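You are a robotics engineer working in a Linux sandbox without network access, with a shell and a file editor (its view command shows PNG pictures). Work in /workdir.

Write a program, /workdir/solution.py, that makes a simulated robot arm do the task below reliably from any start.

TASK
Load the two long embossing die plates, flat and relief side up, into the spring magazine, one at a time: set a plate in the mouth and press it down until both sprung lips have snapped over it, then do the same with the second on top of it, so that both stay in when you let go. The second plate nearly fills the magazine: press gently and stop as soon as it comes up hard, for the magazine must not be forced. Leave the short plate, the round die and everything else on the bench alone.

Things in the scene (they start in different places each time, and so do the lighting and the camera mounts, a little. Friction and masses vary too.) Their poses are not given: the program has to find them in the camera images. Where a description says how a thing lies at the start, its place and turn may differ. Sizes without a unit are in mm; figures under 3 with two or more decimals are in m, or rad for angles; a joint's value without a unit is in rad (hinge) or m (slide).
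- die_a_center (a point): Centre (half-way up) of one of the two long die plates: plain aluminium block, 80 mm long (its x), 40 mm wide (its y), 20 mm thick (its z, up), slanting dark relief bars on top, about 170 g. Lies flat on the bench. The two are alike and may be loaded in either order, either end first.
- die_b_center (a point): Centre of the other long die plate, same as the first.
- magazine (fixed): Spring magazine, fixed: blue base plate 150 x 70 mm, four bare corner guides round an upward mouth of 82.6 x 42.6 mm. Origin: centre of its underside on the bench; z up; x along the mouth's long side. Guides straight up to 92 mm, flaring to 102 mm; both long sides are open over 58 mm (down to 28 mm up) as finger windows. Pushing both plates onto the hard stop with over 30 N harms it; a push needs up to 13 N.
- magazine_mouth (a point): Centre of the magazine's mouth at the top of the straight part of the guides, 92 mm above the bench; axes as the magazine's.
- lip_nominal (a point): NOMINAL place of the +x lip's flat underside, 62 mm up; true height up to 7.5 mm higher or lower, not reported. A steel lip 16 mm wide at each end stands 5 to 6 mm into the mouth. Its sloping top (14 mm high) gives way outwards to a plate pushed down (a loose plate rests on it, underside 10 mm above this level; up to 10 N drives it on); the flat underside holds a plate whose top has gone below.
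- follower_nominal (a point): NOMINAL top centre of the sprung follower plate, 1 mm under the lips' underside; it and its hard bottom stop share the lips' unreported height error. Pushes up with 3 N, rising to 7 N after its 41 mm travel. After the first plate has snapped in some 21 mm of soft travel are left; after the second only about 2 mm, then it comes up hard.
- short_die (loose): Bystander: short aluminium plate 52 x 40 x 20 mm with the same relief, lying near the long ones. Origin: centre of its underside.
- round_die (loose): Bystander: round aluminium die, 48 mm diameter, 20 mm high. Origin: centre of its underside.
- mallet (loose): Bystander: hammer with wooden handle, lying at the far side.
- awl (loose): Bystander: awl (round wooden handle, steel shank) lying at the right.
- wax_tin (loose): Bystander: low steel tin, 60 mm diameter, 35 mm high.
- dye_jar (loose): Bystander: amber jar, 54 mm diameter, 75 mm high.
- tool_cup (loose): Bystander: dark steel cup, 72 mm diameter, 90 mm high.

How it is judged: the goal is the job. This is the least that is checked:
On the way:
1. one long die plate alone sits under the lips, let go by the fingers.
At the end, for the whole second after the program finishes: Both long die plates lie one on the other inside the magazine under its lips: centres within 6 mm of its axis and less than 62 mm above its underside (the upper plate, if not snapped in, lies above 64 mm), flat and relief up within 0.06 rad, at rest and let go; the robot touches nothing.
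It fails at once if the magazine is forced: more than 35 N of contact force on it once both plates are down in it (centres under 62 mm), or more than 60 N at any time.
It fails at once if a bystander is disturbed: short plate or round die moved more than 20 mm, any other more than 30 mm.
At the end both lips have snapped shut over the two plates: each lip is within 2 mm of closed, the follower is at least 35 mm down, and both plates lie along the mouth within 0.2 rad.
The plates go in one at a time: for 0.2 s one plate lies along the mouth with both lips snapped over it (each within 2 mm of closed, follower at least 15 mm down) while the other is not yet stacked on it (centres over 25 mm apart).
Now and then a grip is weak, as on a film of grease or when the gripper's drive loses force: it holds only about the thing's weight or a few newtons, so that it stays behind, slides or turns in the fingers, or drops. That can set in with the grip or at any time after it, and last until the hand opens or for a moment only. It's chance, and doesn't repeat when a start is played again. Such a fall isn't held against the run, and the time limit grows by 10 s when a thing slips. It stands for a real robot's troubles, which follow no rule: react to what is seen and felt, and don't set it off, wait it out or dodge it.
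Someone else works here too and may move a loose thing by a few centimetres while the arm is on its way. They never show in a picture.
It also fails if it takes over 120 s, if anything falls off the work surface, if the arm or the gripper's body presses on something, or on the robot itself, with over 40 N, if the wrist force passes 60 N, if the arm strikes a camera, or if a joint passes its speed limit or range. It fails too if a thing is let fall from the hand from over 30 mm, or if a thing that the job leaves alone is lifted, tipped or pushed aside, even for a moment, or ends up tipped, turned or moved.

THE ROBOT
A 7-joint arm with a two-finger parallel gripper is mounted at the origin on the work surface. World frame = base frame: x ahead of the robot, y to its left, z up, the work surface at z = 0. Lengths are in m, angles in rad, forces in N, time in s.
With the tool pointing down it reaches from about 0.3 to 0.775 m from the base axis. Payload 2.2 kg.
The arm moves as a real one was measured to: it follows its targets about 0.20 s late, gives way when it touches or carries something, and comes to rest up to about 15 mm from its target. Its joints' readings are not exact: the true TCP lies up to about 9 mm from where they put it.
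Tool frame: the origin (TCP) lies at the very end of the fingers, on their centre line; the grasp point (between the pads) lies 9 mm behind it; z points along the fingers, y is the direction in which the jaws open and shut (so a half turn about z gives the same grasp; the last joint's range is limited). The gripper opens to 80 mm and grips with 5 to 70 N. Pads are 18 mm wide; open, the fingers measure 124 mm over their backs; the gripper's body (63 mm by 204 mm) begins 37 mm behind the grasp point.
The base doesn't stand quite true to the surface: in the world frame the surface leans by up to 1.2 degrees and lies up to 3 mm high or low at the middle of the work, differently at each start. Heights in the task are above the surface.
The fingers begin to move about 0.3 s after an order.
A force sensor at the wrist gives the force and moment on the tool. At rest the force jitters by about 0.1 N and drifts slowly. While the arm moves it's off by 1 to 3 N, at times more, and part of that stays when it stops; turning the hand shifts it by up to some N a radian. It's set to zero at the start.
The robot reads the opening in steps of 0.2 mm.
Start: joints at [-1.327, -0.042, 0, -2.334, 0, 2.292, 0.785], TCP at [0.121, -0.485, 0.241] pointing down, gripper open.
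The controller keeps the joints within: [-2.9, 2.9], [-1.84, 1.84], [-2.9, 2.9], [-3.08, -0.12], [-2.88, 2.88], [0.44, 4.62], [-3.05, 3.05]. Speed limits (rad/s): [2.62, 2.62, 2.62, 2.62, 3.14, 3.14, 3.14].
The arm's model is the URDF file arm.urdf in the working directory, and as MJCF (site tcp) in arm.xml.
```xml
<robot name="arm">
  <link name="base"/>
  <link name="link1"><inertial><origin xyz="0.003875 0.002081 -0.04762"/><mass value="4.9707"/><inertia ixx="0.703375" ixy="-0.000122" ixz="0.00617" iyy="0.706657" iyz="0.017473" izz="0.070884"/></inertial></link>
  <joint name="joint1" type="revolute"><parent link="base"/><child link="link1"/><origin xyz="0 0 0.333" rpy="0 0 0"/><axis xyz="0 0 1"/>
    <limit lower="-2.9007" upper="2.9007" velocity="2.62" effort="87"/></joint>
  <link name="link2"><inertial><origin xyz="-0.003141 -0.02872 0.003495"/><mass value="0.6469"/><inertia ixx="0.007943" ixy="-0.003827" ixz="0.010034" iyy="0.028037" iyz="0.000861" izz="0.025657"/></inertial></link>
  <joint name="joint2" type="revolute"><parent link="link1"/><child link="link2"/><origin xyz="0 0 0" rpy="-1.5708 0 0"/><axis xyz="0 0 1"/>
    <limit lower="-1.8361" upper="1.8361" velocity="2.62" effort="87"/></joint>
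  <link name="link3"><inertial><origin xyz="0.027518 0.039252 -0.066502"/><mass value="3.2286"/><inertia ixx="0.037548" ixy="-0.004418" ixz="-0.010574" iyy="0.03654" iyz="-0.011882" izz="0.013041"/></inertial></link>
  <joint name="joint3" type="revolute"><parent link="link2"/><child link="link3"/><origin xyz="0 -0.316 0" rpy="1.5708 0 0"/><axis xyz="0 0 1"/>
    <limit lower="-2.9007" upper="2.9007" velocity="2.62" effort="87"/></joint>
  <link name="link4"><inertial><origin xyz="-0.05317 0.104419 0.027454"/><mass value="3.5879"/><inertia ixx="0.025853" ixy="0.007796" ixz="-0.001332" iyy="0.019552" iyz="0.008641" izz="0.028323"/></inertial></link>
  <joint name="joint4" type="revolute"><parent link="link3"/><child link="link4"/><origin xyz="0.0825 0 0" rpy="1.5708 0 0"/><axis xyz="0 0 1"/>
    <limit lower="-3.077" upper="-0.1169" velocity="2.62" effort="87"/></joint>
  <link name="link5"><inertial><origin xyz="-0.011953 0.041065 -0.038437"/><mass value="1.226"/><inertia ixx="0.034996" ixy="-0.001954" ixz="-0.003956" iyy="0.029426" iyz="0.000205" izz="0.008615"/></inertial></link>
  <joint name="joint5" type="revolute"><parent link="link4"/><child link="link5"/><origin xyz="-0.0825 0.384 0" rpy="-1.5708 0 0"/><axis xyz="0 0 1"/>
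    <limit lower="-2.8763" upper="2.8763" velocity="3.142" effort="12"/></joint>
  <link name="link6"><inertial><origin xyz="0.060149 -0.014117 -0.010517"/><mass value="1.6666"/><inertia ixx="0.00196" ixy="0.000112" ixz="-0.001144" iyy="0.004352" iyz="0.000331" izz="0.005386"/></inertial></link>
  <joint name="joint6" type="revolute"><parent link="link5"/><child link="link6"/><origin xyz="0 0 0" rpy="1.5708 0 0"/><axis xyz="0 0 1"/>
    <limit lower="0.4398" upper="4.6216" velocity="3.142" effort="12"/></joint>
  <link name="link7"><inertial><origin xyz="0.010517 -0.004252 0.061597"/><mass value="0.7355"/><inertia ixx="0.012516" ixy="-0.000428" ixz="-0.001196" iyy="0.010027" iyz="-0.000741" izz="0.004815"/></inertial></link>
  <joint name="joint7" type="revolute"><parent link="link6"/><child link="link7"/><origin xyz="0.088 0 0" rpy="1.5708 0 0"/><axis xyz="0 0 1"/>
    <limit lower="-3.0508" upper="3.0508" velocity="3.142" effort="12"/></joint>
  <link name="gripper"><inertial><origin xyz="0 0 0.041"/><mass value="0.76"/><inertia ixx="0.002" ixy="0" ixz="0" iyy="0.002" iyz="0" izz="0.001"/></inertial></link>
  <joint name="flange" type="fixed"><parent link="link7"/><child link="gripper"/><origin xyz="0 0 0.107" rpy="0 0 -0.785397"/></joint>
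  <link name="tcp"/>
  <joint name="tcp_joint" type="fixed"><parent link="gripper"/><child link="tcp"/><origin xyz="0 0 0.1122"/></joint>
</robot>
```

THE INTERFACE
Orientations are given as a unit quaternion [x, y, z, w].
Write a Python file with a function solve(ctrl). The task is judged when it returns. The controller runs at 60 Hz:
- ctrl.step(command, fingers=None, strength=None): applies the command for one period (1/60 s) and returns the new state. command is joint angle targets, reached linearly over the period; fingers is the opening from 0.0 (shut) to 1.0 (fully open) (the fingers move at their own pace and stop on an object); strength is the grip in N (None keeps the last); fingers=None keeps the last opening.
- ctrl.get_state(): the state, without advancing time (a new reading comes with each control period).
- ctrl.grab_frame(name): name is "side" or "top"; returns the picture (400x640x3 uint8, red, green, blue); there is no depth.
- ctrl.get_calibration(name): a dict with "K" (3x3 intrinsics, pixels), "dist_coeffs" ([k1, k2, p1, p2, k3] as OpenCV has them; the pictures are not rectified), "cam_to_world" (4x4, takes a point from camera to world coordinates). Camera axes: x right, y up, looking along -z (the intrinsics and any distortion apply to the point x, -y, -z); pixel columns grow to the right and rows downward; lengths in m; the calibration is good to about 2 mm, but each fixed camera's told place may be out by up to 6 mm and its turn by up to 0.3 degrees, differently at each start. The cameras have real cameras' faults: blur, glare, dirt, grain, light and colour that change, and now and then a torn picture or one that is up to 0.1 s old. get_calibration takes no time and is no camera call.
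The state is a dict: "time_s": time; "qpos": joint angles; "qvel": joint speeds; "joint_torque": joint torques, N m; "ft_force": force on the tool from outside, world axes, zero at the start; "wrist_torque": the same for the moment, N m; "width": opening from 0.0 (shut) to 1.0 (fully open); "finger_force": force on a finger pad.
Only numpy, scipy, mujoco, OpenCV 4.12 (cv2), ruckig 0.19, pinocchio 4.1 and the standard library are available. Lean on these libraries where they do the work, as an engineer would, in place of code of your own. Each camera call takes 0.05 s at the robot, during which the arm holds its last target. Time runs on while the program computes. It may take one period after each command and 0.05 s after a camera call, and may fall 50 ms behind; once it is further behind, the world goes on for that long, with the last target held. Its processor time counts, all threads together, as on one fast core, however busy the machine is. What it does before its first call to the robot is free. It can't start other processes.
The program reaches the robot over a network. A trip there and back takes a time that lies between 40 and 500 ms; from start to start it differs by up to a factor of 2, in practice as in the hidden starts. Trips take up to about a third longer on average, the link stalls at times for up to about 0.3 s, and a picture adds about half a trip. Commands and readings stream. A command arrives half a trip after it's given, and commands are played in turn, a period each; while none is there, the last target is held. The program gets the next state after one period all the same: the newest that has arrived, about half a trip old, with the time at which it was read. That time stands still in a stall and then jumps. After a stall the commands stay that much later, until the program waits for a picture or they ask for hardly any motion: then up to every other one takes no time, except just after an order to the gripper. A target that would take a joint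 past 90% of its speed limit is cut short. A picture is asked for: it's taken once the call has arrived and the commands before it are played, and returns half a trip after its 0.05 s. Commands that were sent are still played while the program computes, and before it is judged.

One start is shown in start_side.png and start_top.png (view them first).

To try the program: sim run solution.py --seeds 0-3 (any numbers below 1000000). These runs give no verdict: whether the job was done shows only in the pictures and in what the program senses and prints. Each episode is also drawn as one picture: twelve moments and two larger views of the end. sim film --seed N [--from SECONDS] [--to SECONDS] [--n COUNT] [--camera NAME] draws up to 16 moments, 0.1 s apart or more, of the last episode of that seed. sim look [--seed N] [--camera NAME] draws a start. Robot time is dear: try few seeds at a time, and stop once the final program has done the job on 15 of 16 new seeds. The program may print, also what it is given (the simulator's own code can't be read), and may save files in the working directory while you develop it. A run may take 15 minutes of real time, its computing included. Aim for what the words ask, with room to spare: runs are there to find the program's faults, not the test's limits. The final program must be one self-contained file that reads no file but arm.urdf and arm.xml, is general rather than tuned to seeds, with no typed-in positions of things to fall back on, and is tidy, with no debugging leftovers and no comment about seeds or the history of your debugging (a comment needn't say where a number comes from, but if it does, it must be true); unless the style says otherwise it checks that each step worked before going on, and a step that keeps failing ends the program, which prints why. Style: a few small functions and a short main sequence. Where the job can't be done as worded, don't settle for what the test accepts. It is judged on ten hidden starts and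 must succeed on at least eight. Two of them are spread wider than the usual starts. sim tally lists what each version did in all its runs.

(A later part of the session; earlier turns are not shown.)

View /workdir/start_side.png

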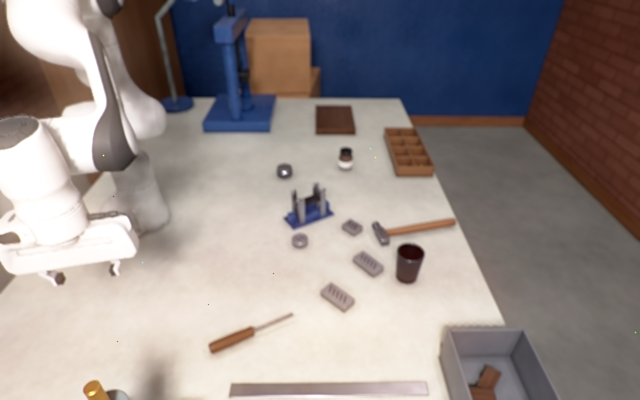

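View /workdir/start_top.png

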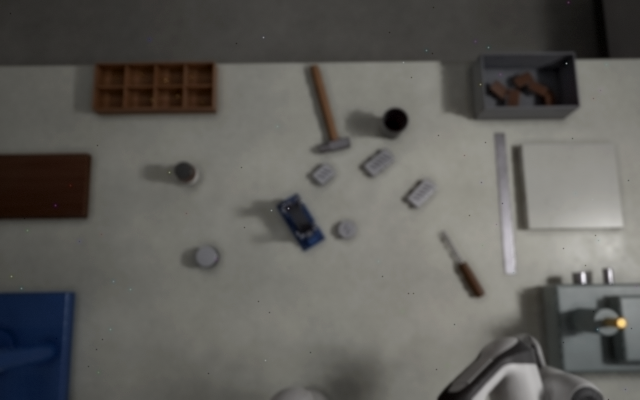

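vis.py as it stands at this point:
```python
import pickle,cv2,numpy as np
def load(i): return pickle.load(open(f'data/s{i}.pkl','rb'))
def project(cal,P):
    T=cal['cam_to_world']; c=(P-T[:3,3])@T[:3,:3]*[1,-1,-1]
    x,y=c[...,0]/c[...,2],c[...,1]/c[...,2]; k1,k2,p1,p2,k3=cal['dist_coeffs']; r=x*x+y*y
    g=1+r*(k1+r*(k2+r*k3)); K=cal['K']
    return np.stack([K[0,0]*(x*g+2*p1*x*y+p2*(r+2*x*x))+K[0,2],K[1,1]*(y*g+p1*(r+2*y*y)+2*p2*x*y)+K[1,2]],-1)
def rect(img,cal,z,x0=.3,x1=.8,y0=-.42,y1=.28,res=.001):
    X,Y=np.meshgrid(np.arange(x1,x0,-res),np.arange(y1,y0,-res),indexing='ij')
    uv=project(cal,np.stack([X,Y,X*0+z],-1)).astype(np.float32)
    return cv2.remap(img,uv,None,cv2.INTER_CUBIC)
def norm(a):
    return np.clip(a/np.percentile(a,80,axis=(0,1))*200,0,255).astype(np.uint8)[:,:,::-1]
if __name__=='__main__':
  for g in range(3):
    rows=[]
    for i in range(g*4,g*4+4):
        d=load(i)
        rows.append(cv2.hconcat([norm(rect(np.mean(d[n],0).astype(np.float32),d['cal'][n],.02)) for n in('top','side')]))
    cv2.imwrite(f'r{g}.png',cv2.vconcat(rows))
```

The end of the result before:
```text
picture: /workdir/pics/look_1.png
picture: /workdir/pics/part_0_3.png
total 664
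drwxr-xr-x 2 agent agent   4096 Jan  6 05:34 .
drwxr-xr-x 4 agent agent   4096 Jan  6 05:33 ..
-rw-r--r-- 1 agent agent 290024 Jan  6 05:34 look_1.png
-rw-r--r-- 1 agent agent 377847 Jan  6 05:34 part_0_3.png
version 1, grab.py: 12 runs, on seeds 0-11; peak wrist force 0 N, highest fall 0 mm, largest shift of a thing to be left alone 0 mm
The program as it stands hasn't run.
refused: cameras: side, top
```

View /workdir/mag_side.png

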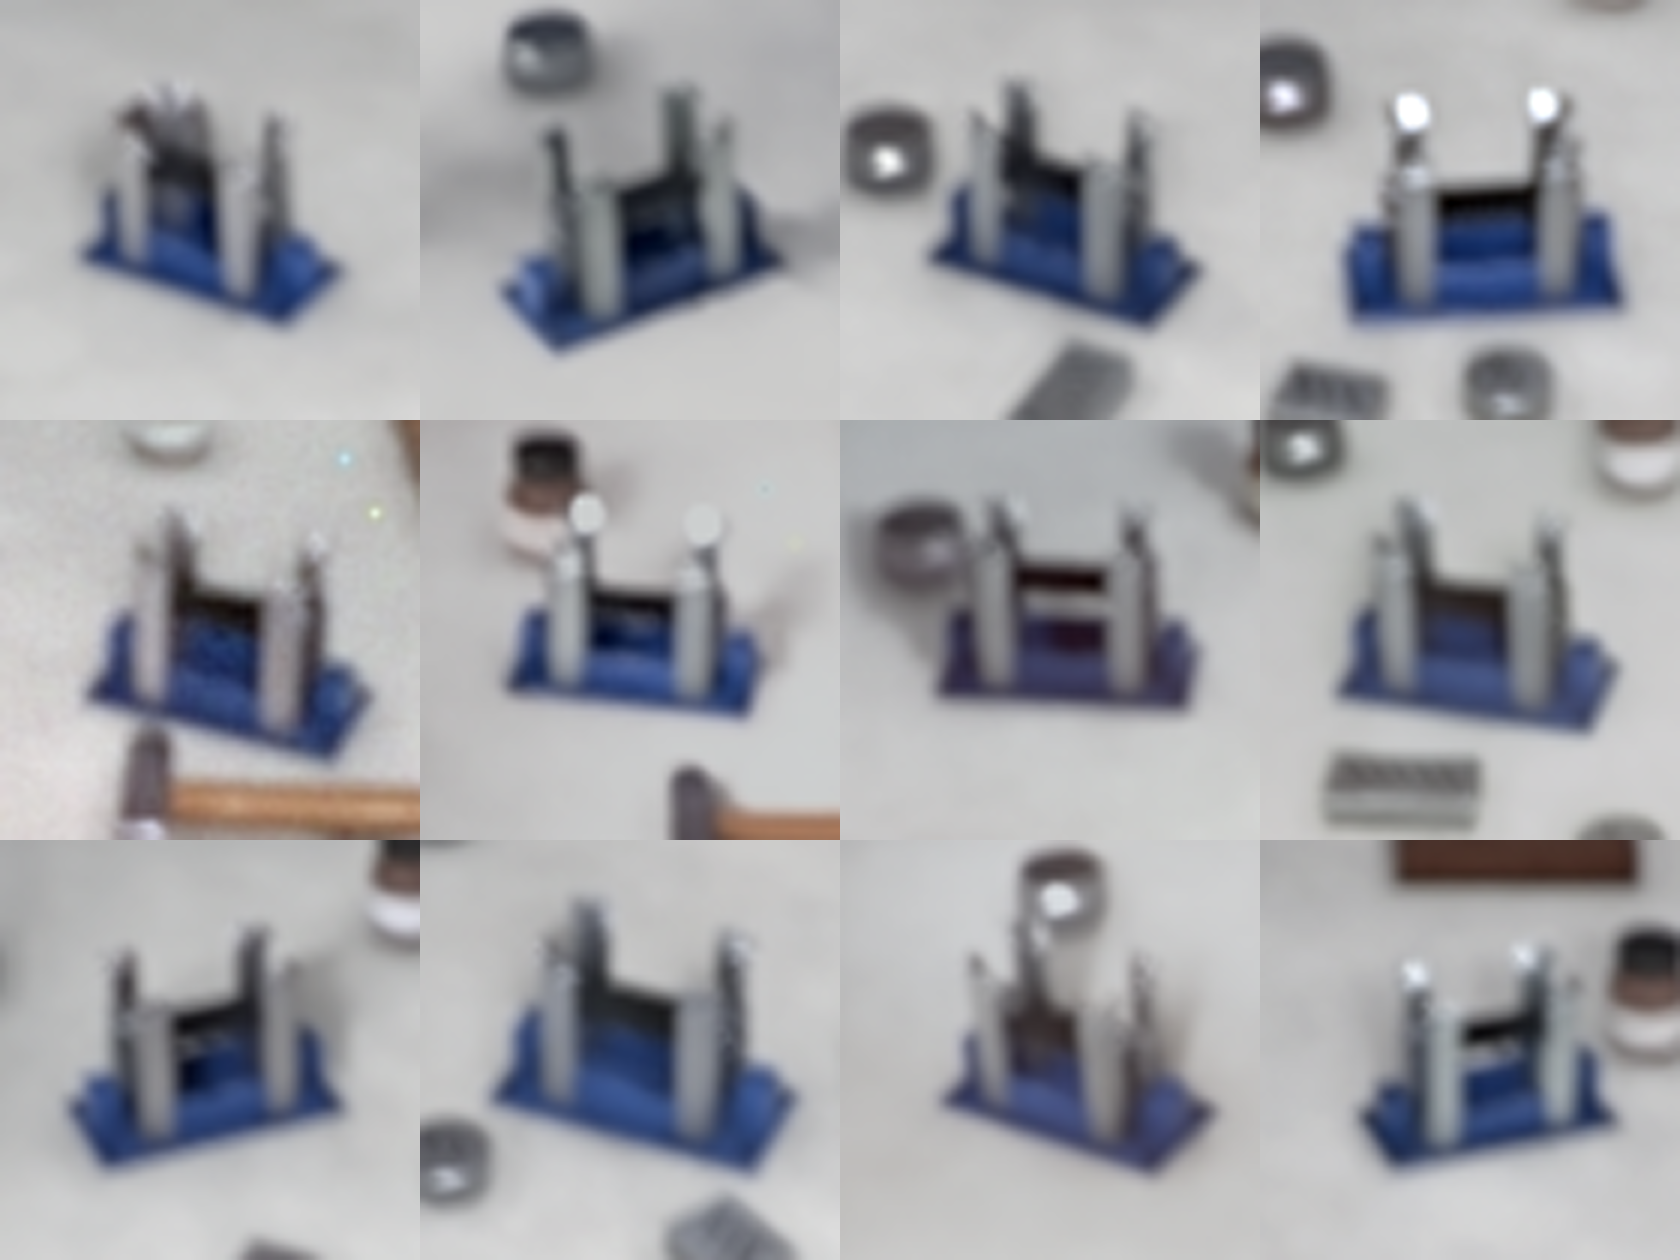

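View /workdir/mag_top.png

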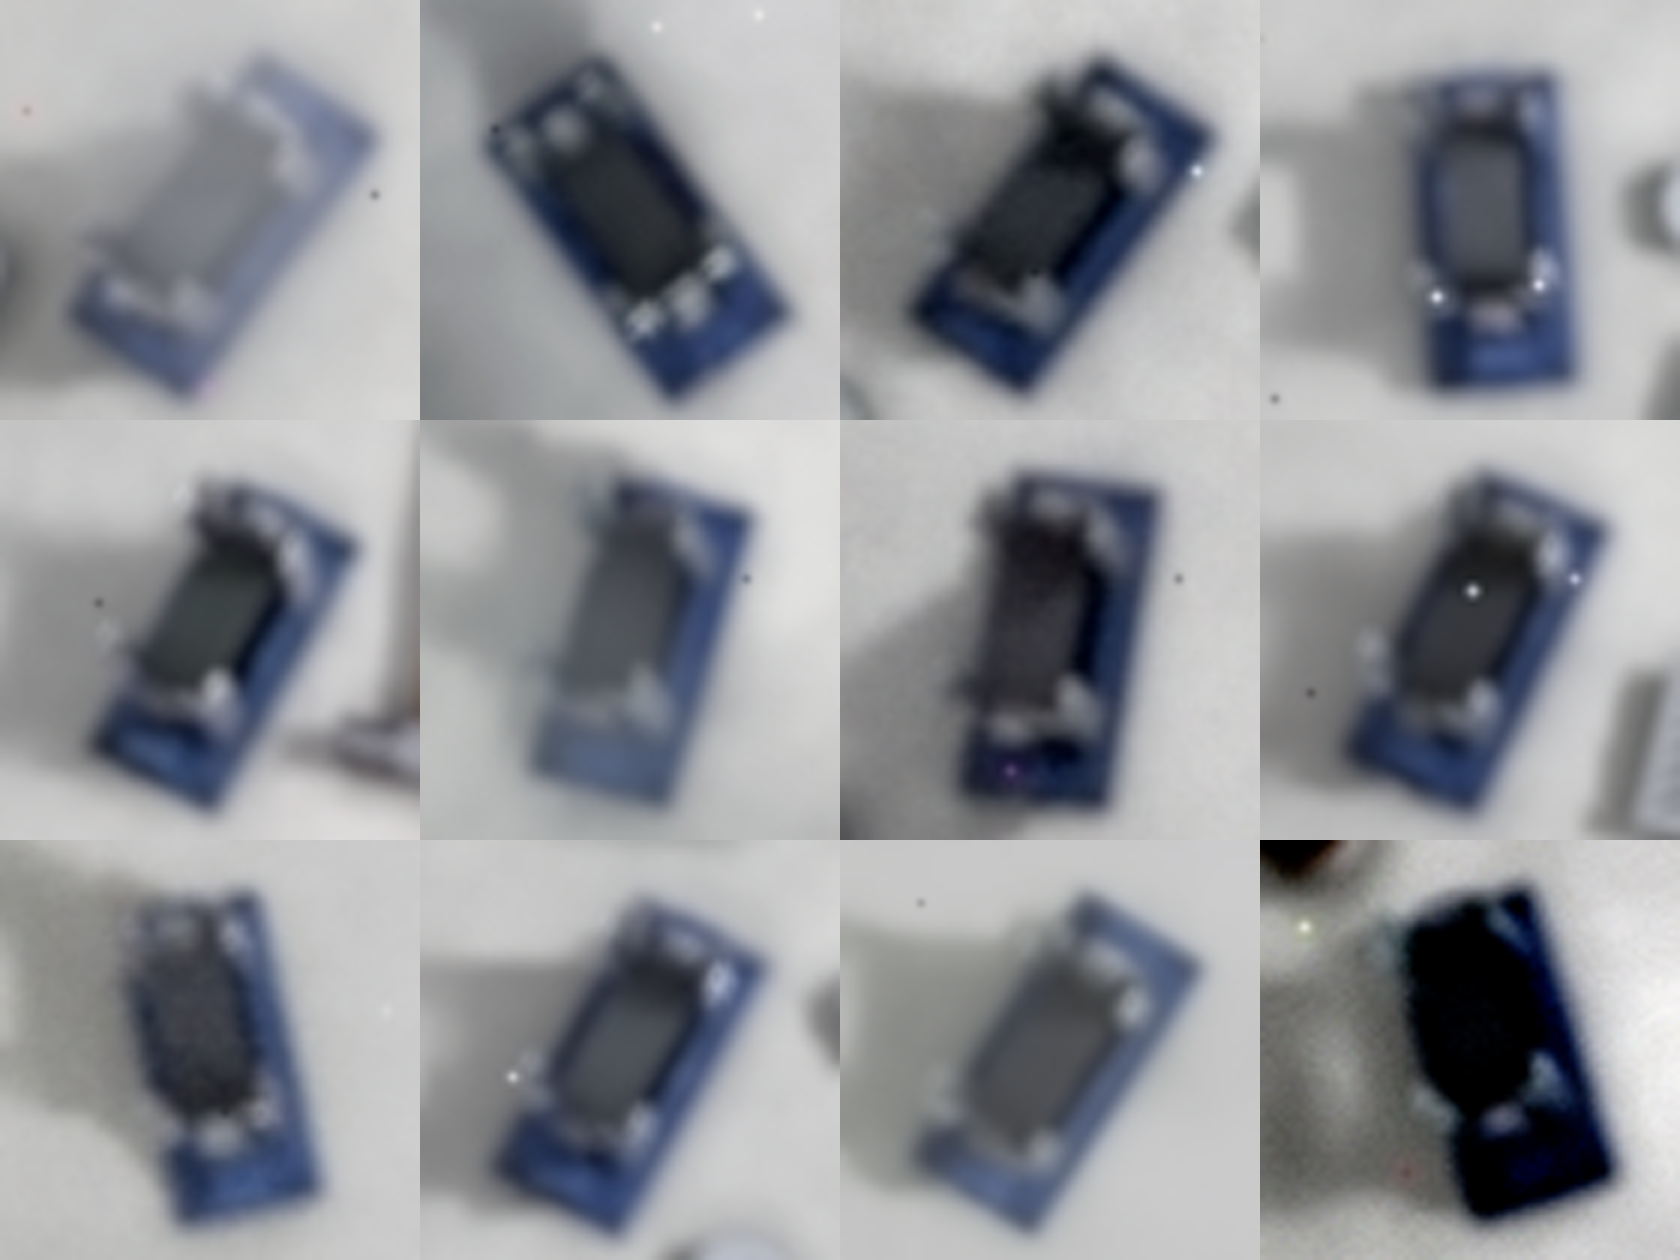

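```bash
cd /workdir; cat > exp1.py <<'E'
import numpy as np, pickle, mujoco
from scipy.spatial.transform import Rotation as Ro
m=mujoco.MjModel.from_xml_path('arm.xml'); d=mujoco.MjData(m)
def fk(q):
    d.qpos[:]=q; mujoco.mj_kinematics(m,d); mujoco.mj_comPos(m,d)
    J=np.zeros((6,7)); mujoco.mj_jacSite(m,d,J[:3],J[3:],0)
    return d.site_xpos[0].copy(),d.site_xmat[0].reshape(3,3).copy(),J
def down(y): return Ro.from_euler('xz',[np.pi,y]).as_matrix()
def ik(p,R,q):
    q=q.copy()
    for i in range(20):
        a,B,J=fk(q); e=np.r_[p-a,Ro.from_matrix(R@B.T).as_rotvec()]
        if abs(e).max()<1e-6:break
        k=[0,1,3,4,5,6]; q[k]+=np.linalg.solve(J[:,k],e)
    return q
def solve(ctrl):
    L=[];I=[]
    s=ctrl.get_state(); S={'q':s['qpos'].copy(),'s':s}
    def step(q,tag,**k):
        s=ctrl.step(q,**k); S['q']=q;S['s']=s; L.append((tag,q.copy(),s)); return s
    def mv(p,y,T,tag,stop=None):
        a,B,_=fk(S['q']); y0=np.arctan2(B[1,0],B[0,0]); n=int(T*60)
        for i in range(1,n+1):
            u=i/n; 
            if stop is None: u=u**3*(10-15*u+6*u*u)
            s=step(ik(a+(np.array(p)-a)*u,down(y0+(y-y0)*u),S['q']),tag)
            if stop and stop(s):return
    def wait(T,tag,**k):
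        for i in range(int(T*60)): step(S['q'],tag,**k)
    def pic(): I.append((S['s'],ctrl.grab_frame('side'),ctrl.grab_frame('top')))
    pic()
    mv([.42,-.2,.2],0,2.5,'go');wait(1.5,'w');pic()
    mv([.55,-.2,.13],0,1.5,'go');wait(1.5,'w');pic()
    mv([.55,-.2,.13],-1.57,1.5,'turn');wait(1.5,'w');pic()
    wait(1.5,'close',fingers=0.);pic()
    mv([.38,-.08,.06],0,2,'go');wait(1.5,'w');pic()
    for p in ([.40,-.08,.06],[.38,-.08,.06],[.38,-.06,.06],[.38,-.08,.06]):
        mv(p,0,2,'slow',lambda s:False);wait(.7,'w')
    f0=S['s']['ft_force']
    mv([.38,-.08,-.06],0,6,'touch',lambda s:(s['ft_force']-f0)[2]>14);wait(1.5,'w');pic()
    mv([.38,-.08,.06],0,3,'up',lambda s:False);wait(1.5,'open',fingers=1.)
    pickle.dump((L,I,{n:ctrl.get_calibration(n) for n in('side','top')}),open('exp1.pkl','wb'))
E
sim run exp1.py --seeds 3; python3 -c "import matplotlib"
```

```text
seed 3: ran (42.93 s)
  peaks (forces smoothed over 0.04 s; joint_speed as a share of its limit): {'wrist_N': 14.1, 'joint_speed': 0.6}; upsets: ['die_a was moved 25 mm at 2.4 s']
seed 3 drawn, picture: /workdir/pics/film_13_3.png
1 run
Traceback (most recent call last):
  File "<string>", line 1, in <module>
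    import matplotlib
ModuleNotFoundError: No module named 'matplotlib'
```

```bash
cd /workdir; cat > plot.py <<'E'
import cv2,numpy as np
def plot(fn,t,panels,W=1700,H=230,marks=()):
    out=[];t=np.array(t)
    for name,Y in panels:
        Y=np.array(Y,float).reshape(len(t),-1); im=np.full((H,W,3),255,np.uint8); lo,hi=np.nanmin(Y),np.nanmax(Y)+1e-9
        X=lambda a:(60+(a-t[0])/(t[-1]-t[0])*(W-70)); V=lambda a:(H-15-(a-lo)/(hi-lo)*(H-30))
        st=10**np.floor(np.log10((hi-lo)/2)); st*= 1 if (hi-lo)/st<9 else 2
        for v in np.arange(np.ceil(lo/st)*st,hi,st):
            cv2.line(im,(60,int(V(v))),(W,int(V(v))),(225,)*3); cv2.putText(im,'%.3g'%v,(2,int(V(v))+4),0,.4,(0,0,0))
        for v in np.arange(np.ceil(t[0]),t[-1],1 if t[-1]-t[0]<50 else 2):
            cv2.line(im,(int(X(v)),0),(int(X(v)),H),(225,)*3); cv2.putText(im,'%d'%v,(int(X(v)),H-2),0,.4,(0,0,0))
        for k in range(Y.shape[1]):
            cv2.polylines(im,[np.c_[X(t),V(Y[:,k])].astype(np.int32)],0,[(0,0,220),(0,160,0),(220,0,0),(0,0,0),(200,0,200),(0,170,200),(170,170,0)][k],1,cv2.LINE_AA)
        cv2.putText(im,name,(70,14),0,.5,(0,0,0)); out.append(im)
    cv2.imwrite(fn,cv2.vconcat(out))
E
cat > a1.py <<'E'
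from exp1 import *; from plot import *; import vis
L,I,cal=pickle.load(open('exp1.pkl','rb'))
t=[s['time_s'] for _,_,s in L]
C=np.array([fk(q)[0] for _,q,s in L]);P=np.array([fk(s['qpos'])[0] for _,q,s in L])
rv=[Ro.from_matrix(fk(s['qpos'])[1]@fk(q)[1].T).as_rotvec() for _,q,s in L]
plot('p.png',t,[('cmd',C),('err mm',np.clip((P-C)*1e3,-25,25)),('rot',np.clip(rv,-.05,.05)),('qerr',np.clip([s['qpos']-q for _,q,s in L],-.03,.03)),('F',[s['ft_force'] for _,q,s in L]),('T',[s['wrist_torque'] for _,q,s in L]),('w',[[s['width'],s['finger_force']/50] for _,q,s in L])])
rows=[]
for k,n in((1,'side'),(2,'top')):
  t=[]
  for e in I[1:]:
    p=fk(e[0]['qpos'])[0];uv=vis.project(cal[n],p);u,v=uv.astype(int)
    a=cv2.getRectSubPix(e[k],(100,100),(float(u),float(v)));a=cv2.resize(a[:,:,::-1],None,fx=5,fy=5,interpolation=cv2.INTER_CUBIC)
    cv2.circle(a,(250,250),3,(0,0,255));t.append(a)
  rows+=[cv2.hconcat(t[:3]),cv2.hconcat(t[3:])]
cv2.imwrite('z.png',cv2.vconcat(rows))
E
python3 a1.py
```

View /workdir/p.png

View /workdir/z.png

View /workdir/pics/film_13_3.png

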